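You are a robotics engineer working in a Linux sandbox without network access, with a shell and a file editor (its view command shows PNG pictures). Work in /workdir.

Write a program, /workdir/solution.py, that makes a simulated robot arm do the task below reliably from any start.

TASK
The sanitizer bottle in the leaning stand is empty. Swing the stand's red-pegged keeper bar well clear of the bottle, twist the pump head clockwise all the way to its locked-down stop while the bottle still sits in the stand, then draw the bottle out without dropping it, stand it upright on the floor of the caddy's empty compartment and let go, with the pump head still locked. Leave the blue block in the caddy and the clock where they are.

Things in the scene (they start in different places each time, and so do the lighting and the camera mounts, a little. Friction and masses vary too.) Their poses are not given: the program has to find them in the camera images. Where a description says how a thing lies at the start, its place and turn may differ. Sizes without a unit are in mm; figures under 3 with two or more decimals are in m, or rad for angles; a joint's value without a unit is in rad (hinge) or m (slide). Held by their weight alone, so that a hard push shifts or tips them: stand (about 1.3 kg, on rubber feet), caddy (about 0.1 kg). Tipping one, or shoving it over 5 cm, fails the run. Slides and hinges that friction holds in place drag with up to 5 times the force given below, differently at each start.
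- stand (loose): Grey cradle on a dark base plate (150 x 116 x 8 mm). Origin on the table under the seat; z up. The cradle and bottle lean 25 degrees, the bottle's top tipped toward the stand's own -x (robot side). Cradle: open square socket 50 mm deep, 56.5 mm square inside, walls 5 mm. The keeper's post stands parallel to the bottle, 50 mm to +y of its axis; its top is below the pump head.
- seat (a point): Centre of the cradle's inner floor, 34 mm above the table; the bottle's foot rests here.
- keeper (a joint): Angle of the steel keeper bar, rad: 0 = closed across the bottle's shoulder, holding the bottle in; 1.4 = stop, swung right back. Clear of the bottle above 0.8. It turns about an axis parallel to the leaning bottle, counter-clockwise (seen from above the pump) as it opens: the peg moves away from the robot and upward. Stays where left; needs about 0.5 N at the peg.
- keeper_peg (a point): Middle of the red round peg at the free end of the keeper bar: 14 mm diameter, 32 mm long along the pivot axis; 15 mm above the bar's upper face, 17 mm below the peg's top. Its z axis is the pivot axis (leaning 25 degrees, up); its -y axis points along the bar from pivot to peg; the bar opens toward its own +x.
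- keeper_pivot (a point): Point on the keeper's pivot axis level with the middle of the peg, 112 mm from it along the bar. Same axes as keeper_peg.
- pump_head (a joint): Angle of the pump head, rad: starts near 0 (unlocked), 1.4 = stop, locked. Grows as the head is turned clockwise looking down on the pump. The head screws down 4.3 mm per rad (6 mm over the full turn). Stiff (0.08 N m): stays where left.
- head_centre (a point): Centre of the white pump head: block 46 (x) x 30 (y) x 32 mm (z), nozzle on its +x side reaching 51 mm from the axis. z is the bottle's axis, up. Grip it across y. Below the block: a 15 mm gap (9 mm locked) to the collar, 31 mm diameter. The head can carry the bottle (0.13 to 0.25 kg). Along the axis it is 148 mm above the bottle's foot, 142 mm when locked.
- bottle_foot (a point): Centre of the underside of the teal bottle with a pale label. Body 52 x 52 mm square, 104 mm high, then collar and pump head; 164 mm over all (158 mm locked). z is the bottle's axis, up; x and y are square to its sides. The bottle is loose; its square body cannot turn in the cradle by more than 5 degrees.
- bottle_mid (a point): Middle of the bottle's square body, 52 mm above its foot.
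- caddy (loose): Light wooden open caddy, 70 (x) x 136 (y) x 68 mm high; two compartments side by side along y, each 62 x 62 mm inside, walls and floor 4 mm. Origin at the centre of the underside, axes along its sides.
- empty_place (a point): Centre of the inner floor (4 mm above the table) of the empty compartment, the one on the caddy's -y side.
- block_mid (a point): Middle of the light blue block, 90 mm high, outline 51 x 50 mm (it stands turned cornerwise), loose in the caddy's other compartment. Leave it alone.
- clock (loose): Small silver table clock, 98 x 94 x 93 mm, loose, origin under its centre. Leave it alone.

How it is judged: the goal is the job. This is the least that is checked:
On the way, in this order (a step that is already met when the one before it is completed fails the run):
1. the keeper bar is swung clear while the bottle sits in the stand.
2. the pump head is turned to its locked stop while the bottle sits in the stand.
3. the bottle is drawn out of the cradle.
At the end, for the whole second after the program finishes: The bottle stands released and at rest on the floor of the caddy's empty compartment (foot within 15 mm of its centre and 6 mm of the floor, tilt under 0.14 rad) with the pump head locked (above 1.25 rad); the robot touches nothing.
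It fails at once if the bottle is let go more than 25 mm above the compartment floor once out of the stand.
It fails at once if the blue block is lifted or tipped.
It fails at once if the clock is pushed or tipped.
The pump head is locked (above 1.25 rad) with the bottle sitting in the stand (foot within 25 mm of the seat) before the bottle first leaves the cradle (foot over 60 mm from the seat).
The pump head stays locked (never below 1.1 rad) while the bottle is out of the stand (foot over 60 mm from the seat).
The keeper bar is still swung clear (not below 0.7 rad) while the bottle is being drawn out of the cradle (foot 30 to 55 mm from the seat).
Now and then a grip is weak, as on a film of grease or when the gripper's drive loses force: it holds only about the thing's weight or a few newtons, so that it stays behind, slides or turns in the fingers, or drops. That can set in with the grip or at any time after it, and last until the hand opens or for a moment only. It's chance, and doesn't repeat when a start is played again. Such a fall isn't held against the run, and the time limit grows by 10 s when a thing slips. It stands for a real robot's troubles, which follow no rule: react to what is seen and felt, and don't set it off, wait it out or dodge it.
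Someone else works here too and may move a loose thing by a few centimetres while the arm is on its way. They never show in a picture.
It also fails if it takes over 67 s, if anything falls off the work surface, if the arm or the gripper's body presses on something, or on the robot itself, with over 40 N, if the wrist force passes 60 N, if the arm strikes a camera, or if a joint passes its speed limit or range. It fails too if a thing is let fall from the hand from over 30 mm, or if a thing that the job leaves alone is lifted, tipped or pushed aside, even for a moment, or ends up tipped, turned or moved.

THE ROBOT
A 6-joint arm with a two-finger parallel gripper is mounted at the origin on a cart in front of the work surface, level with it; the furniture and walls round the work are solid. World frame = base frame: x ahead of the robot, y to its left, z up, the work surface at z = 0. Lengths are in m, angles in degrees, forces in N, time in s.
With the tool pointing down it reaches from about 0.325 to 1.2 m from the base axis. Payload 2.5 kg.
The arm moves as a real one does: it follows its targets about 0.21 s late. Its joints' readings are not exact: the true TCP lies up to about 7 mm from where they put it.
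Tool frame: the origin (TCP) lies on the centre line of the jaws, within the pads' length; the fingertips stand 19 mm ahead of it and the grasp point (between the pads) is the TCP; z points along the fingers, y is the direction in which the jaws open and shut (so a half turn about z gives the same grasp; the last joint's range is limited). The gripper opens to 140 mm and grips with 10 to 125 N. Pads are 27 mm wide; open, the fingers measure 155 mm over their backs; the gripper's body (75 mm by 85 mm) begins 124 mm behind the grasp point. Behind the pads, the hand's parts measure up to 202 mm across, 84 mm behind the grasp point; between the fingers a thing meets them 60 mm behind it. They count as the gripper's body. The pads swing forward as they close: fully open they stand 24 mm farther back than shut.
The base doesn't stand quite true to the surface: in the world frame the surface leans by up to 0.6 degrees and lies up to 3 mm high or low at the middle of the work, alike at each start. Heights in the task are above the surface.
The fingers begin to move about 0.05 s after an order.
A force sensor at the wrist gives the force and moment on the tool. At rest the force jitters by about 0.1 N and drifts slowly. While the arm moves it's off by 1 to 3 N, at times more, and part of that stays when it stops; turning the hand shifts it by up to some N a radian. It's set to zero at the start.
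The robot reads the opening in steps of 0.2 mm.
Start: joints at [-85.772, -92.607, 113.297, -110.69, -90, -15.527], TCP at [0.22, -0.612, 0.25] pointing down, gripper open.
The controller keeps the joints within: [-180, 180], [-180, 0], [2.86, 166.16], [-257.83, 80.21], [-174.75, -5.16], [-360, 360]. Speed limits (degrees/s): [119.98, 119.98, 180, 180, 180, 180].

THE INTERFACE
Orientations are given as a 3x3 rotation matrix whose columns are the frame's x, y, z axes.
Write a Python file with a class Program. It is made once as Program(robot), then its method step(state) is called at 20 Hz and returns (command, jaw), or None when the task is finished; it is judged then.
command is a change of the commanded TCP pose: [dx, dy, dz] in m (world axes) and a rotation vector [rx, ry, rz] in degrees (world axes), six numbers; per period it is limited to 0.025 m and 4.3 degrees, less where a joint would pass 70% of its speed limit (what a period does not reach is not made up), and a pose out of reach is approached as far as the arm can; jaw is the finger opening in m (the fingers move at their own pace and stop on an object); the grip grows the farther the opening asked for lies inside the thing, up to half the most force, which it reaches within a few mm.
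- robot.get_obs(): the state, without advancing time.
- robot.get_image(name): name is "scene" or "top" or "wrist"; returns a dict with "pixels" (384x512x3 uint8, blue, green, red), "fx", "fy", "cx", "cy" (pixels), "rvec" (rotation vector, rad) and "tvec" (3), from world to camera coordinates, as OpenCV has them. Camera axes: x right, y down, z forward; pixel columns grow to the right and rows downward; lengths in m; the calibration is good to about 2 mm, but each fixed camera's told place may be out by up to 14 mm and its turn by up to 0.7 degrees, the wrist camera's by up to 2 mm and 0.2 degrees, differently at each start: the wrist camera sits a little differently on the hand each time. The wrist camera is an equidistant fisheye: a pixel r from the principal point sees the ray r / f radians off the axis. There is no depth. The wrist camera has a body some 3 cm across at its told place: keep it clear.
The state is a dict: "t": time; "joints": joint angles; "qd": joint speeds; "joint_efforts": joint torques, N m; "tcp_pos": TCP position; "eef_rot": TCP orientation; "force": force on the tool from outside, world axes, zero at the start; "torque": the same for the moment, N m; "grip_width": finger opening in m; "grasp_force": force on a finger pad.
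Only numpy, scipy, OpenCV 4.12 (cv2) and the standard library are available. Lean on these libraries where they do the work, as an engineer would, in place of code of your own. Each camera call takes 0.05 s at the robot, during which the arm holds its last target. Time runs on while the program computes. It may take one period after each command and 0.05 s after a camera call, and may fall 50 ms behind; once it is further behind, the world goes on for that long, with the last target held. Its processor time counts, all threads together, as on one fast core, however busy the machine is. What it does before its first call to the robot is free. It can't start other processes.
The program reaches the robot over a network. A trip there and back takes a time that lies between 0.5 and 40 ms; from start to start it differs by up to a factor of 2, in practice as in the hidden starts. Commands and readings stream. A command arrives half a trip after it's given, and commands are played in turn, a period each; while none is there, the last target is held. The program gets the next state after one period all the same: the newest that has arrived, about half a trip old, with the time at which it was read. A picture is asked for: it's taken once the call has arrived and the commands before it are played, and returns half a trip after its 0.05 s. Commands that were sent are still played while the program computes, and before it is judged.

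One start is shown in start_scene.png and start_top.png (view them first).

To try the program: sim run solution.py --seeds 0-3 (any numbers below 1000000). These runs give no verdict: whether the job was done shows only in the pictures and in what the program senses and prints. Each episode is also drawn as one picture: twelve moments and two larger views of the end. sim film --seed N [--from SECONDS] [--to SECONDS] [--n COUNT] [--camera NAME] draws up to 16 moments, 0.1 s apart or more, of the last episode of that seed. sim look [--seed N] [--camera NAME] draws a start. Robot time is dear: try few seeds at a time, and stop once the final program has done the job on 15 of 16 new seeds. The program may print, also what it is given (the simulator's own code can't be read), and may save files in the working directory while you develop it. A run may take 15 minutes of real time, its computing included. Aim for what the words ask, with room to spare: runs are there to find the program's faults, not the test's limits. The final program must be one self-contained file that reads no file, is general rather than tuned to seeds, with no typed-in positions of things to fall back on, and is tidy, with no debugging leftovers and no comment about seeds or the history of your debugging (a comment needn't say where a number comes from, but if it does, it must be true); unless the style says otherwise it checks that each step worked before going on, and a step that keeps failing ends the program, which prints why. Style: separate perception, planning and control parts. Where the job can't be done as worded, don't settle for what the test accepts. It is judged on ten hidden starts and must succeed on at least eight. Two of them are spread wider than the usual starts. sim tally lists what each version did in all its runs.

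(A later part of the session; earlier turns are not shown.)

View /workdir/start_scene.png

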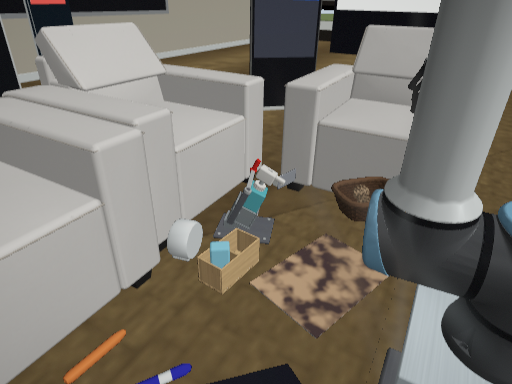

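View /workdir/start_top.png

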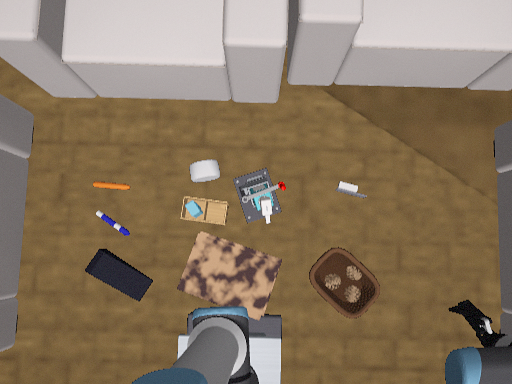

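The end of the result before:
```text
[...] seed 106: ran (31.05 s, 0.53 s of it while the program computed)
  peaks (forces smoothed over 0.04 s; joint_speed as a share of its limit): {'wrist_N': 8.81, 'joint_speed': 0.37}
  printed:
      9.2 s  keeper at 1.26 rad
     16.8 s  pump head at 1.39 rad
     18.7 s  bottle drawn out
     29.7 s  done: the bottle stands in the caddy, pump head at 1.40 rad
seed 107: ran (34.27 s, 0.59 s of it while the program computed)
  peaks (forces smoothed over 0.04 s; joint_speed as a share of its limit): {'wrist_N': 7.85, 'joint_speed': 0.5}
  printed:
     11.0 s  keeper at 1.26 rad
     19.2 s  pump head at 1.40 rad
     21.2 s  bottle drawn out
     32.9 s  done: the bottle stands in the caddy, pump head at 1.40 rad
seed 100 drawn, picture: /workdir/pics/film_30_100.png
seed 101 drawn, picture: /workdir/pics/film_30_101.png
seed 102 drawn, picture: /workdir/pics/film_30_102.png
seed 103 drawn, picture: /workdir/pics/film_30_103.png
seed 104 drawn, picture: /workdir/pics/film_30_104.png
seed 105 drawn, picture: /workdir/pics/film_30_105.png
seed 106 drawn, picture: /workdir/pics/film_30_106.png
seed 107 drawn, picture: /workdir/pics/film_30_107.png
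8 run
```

```bash
cd /workdir; sim run solution.py --seeds 108-115; python3 - <<'E'
import cv2,glob,numpy as np
ims=[]
for s in range(100,116):
    im=cv2.imread(glob.glob('pics/film_*_%d.png'%s)[0]); w=im[675+110:675+330,130:470].copy(); a=im[450:675,900:1200]
    a=cv2.resize(a,(293,220)); cv2.putText(w,str(s),(3,18),0,.6,(255,255,255),2); ims.append(np.hstack([w,a]))
cv2.imwrite('m.png',np.vstack([np.hstack(ims[i:i+3]+[ims[0]*0]*(3-len(ims[i:i+3]))) for i in range(0,16,3)]))
E
sim tally | tail -20
```

View /workdir/m.png

```text
seed 108: ran (33.12 s, 0.83 s of it while the program computed)
  peaks (forces smoothed over 0.04 s; joint_speed as a share of its limit): {'wrist_N': 5.87, 'joint_speed': 0.5}
  printed:
     10.2 s  keeper at 1.28 rad
     18.2 s  pump head at 1.41 rad
     20.1 s  bottle drawn out
     31.7 s  done: the bottle stands in the caddy, pump head at 1.40 rad
seed 109: ran (32.49 s, 1.15 s of it while the program computed)
  peaks (forces smoothed over 0.04 s; joint_speed as a share of its limit): {'wrist_N': 8.46, 'joint_speed': 0.29}
  printed:
     10.2 s  keeper at 1.24 rad
     17.5 s  pump head at 1.40 rad
     19.3 s  bottle drawn out
     31.1 s  done: the bottle stands in the caddy, pump head at 1.40 rad
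seed 110: ran (33.7 s, 1.32 s of it while the program computed)
  peaks (forces smoothed over 0.04 s; joint_speed as a share of its limit): {'wrist_N': 6.5, 'joint_speed': 0.32}
  printed:
     10.9 s  keeper at 1.27 rad
     18.6 s  pump head at 1.41 rad
     20.4 s  bottle drawn out
     32.2 s  done: the bottle stands in the caddy, pump head at 1.40 rad
seed 111: ran (33.31 s, 1.04 s of it while the program computed)
  peaks (forces smoothed over 0.04 s; joint_speed as a share of its limit): {'wrist_N': 7.72, 'joint_speed': 0.49}
  printed:
     11.1 s  keeper at 1.27 rad
     18.7 s  pump head at 1.40 rad
     20.5 s  bottle drawn out
     31.9 s  done: the bottle stands in the caddy, pump head at 1.40 rad
seed 112: ran (33.22 s, 0.53 s of it while the program computed)
  peaks (forces smoothed over 0.04 s; joint_speed as a share of its limit): {'wrist_N': 6.48, 'joint_speed': 0.46}
  printed:
     10.2 s  keeper at 1.25 rad
     18.4 s  pump head at 1.40 rad
     20.4 s  bottle drawn out
     31.8 s  done: the bottle stands in the caddy, pump head at 1.40 rad
seed 113: ran (31.86 s, 0.5 s of it while the program computed)
  peaks (forces smoothed over 0.04 s; joint_speed as a share of its limit): {'wrist_N': 6.44, 'joint_speed': 0.35}
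  printed:
     10.1 s  keeper at 1.24 rad
     17.6 s  pump head at 1.40 rad
     19.4 s  bottle drawn out
     30.5 s  done: the bottle stands in the caddy, pump head at 1.41 rad
seed 114: ran (32.16 s, 1.26 s of it while the program computed)
  peaks (forces smoothed over 0.04 s; joint_speed as a share of its limit): {'wrist_N': 8.28, 'joint_speed': 0.28}
  printed:
     10.0 s  keeper at 1.27 rad
     17.4 s  pump head at 1.40 rad
     19.3 s  bottle drawn out
     30.8 s  done: the bottle stands in the caddy, pump head at 1.40 rad
seed 115: ran (30.87 s, 0.53 s of it while the program computed)
  peaks (forces smoothed over 0.04 s; joint_speed as a share of its limit): {'wrist_N': 7.74, 'joint_speed': 0.3}
  printed:
      8.8 s  keeper at 1.25 rad
     16.3 s  pump head at 1.41 rad
     18.1 s  bottle drawn out
     29.5 s  done: the bottle stands in the caddy, pump head at 1.40 rad
seed 108 drawn, picture: /workdir/pics/film_38_108.png
seed 109 drawn, picture: /workdir/pics/film_38_109.png
seed 110 drawn, picture: /workdir/pics/film_38_110.png
seed 111 drawn, picture: /workdir/pics/film_38_111.png
seed 112 drawn, picture: /workdir/pics/film_38_112.png
seed 113 drawn, picture: /workdir/pics/film_38_113.png
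seed 114 drawn, picture: /workdir/pics/film_38_114.png
seed 115 drawn, picture: /workdir/pics/film_38_115.png
8 run
versions 1-3: 5 runs
version 4, dev.py: 6 runs, on seeds 2-7; peak wrist force 9 N, highest fall 0 mm, largest shift of a thing to be left alone 0 mm
version 5, dev_inj.py: 2 runs, on seeds 2,4; peak wrist force 30 N, highest fall 94 mm, largest shift of a thing to be left alone 0 mm
version 6, dev_inj.py: 1 runs, on seeds 8; peak wrist force 11 N, highest fall 0 mm, largest shift of a thing to be left alone 0 mm
version 7, dev_inj.py: 1 runs, on seeds 9; peak wrist force 16 N, highest fall 17 mm, largest shift of a thing to be left alone 0 mm
version 8, dev_inj.py: 1 runs, on seeds 10; peak wrist force 43 N, highest fall 87 mm, largest shift of a thing to be left alone 0 mm
version 9, dev_inj.py: 1 runs, on seeds 11; peak wrist force 6 N, highest fall 47 mm, largest shift of a thing to be left alone 4 mm
version 10, dev_inj.py: 1 runs, on seeds 9; peak wrist force 7 N, highest fall 22 mm, largest shift of a thing to be left alone 0 mm
version 11, dev_inj.py: 1 runs, on seeds 10; peak wrist force 6 N, highest fall 93 mm, largest shift of a thing to be left alone 0 mm
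version 12, dev_inj.py: 1 runs, on seeds 12; peak wrist force 6 N, highest fall 0 mm, largest shift of a thing to be left alone 0 mm
version 13, dev_inj.py: 1 runs, on seeds 9; peak wrist force 19 N, highest fall 17 mm, largest shift of a thing to be left alone 0 mm
version 14, dev_inj.py: 1 runs, on seeds 10; peak wrist force 40 N, highest fall 94 mm, largest shift of a thing to be left alone 0 mm
version 15, solution.py as it stands: 16 runs, on seeds 100-115; peak wrist force 9 N, highest fall 0 mm, largest shift of a thing to be left alone 0 mm
```

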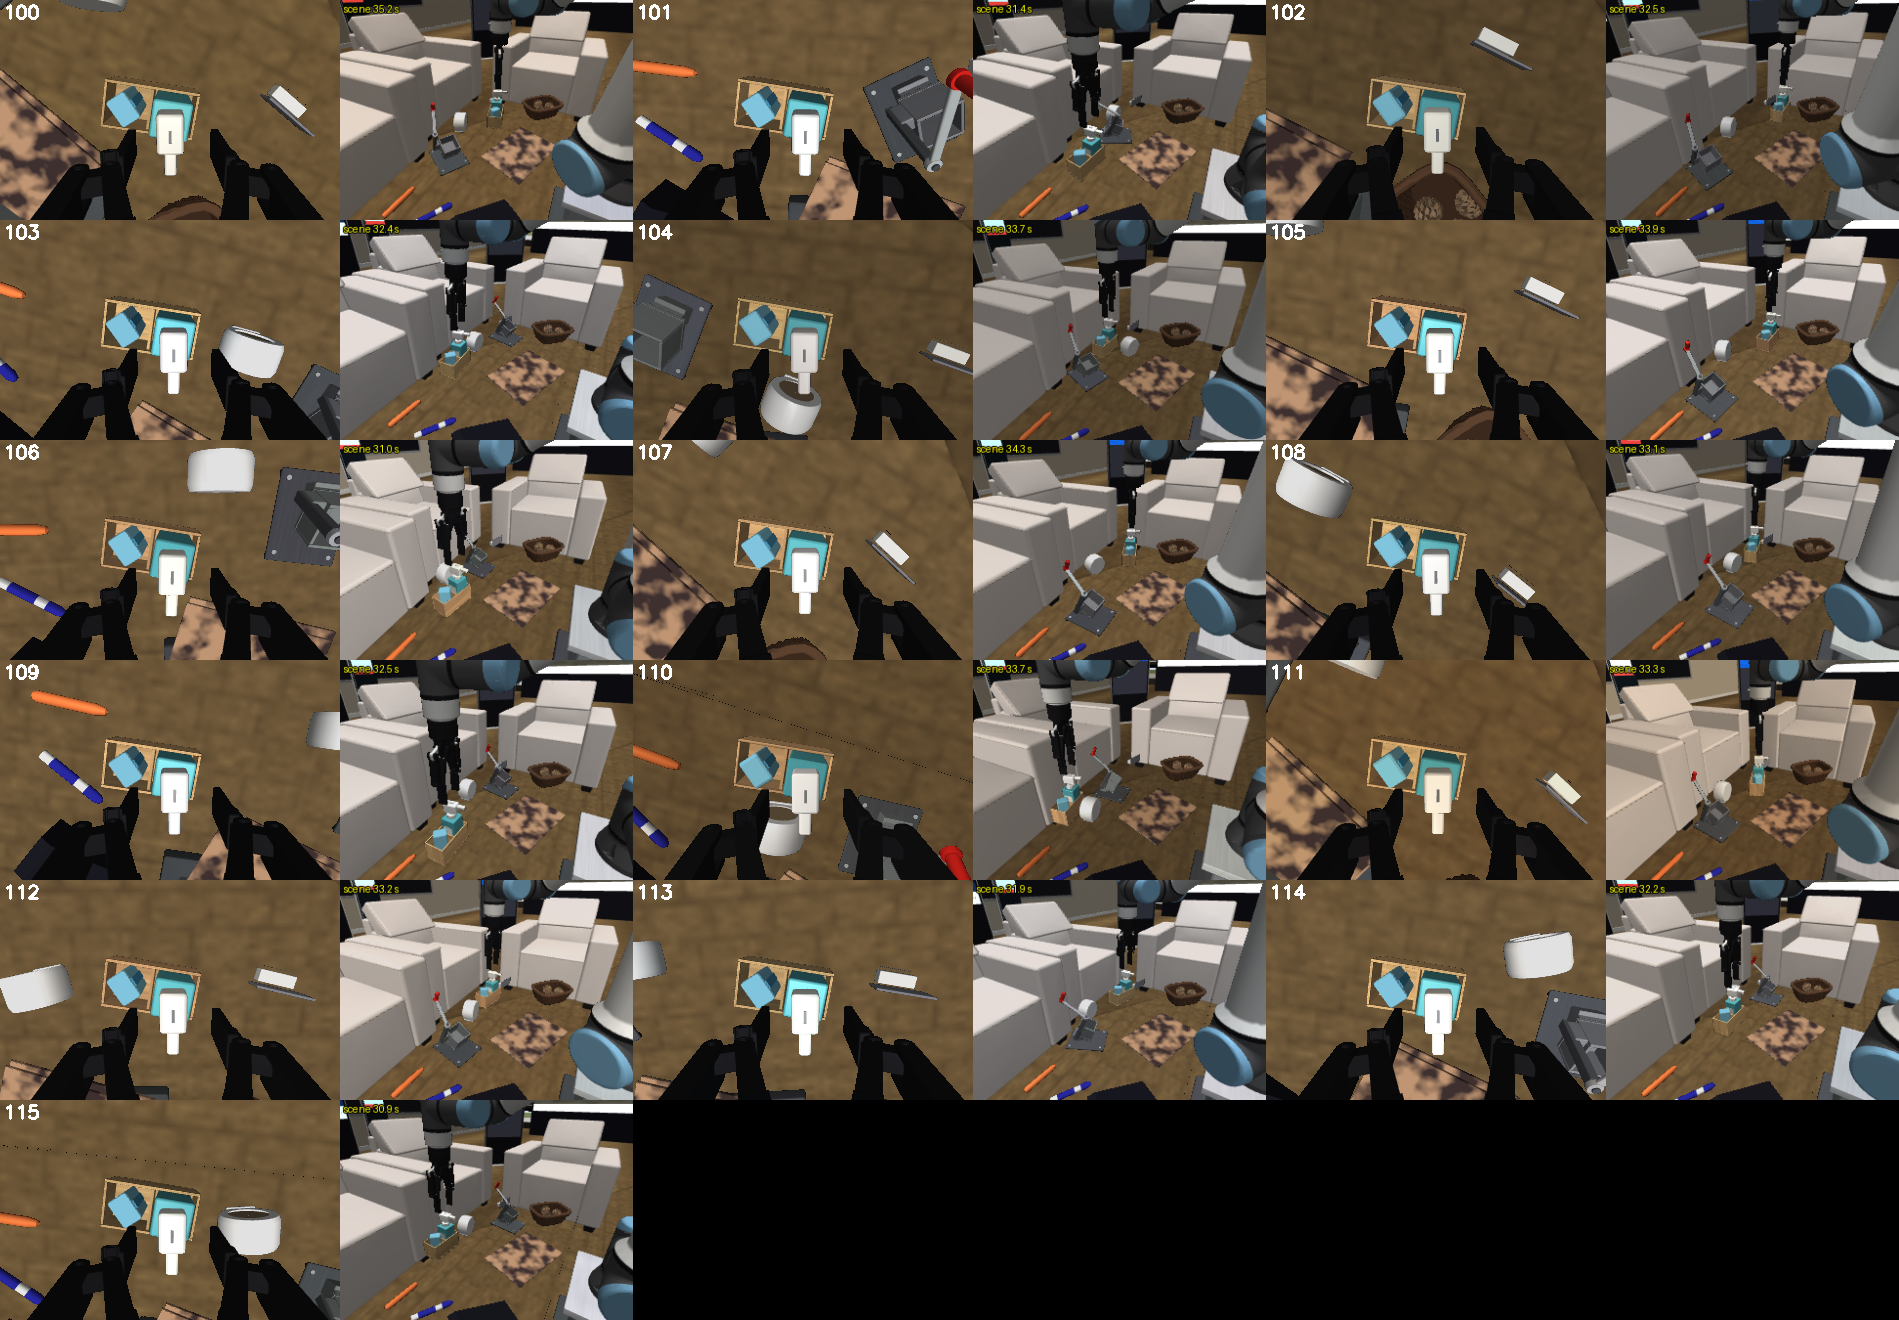

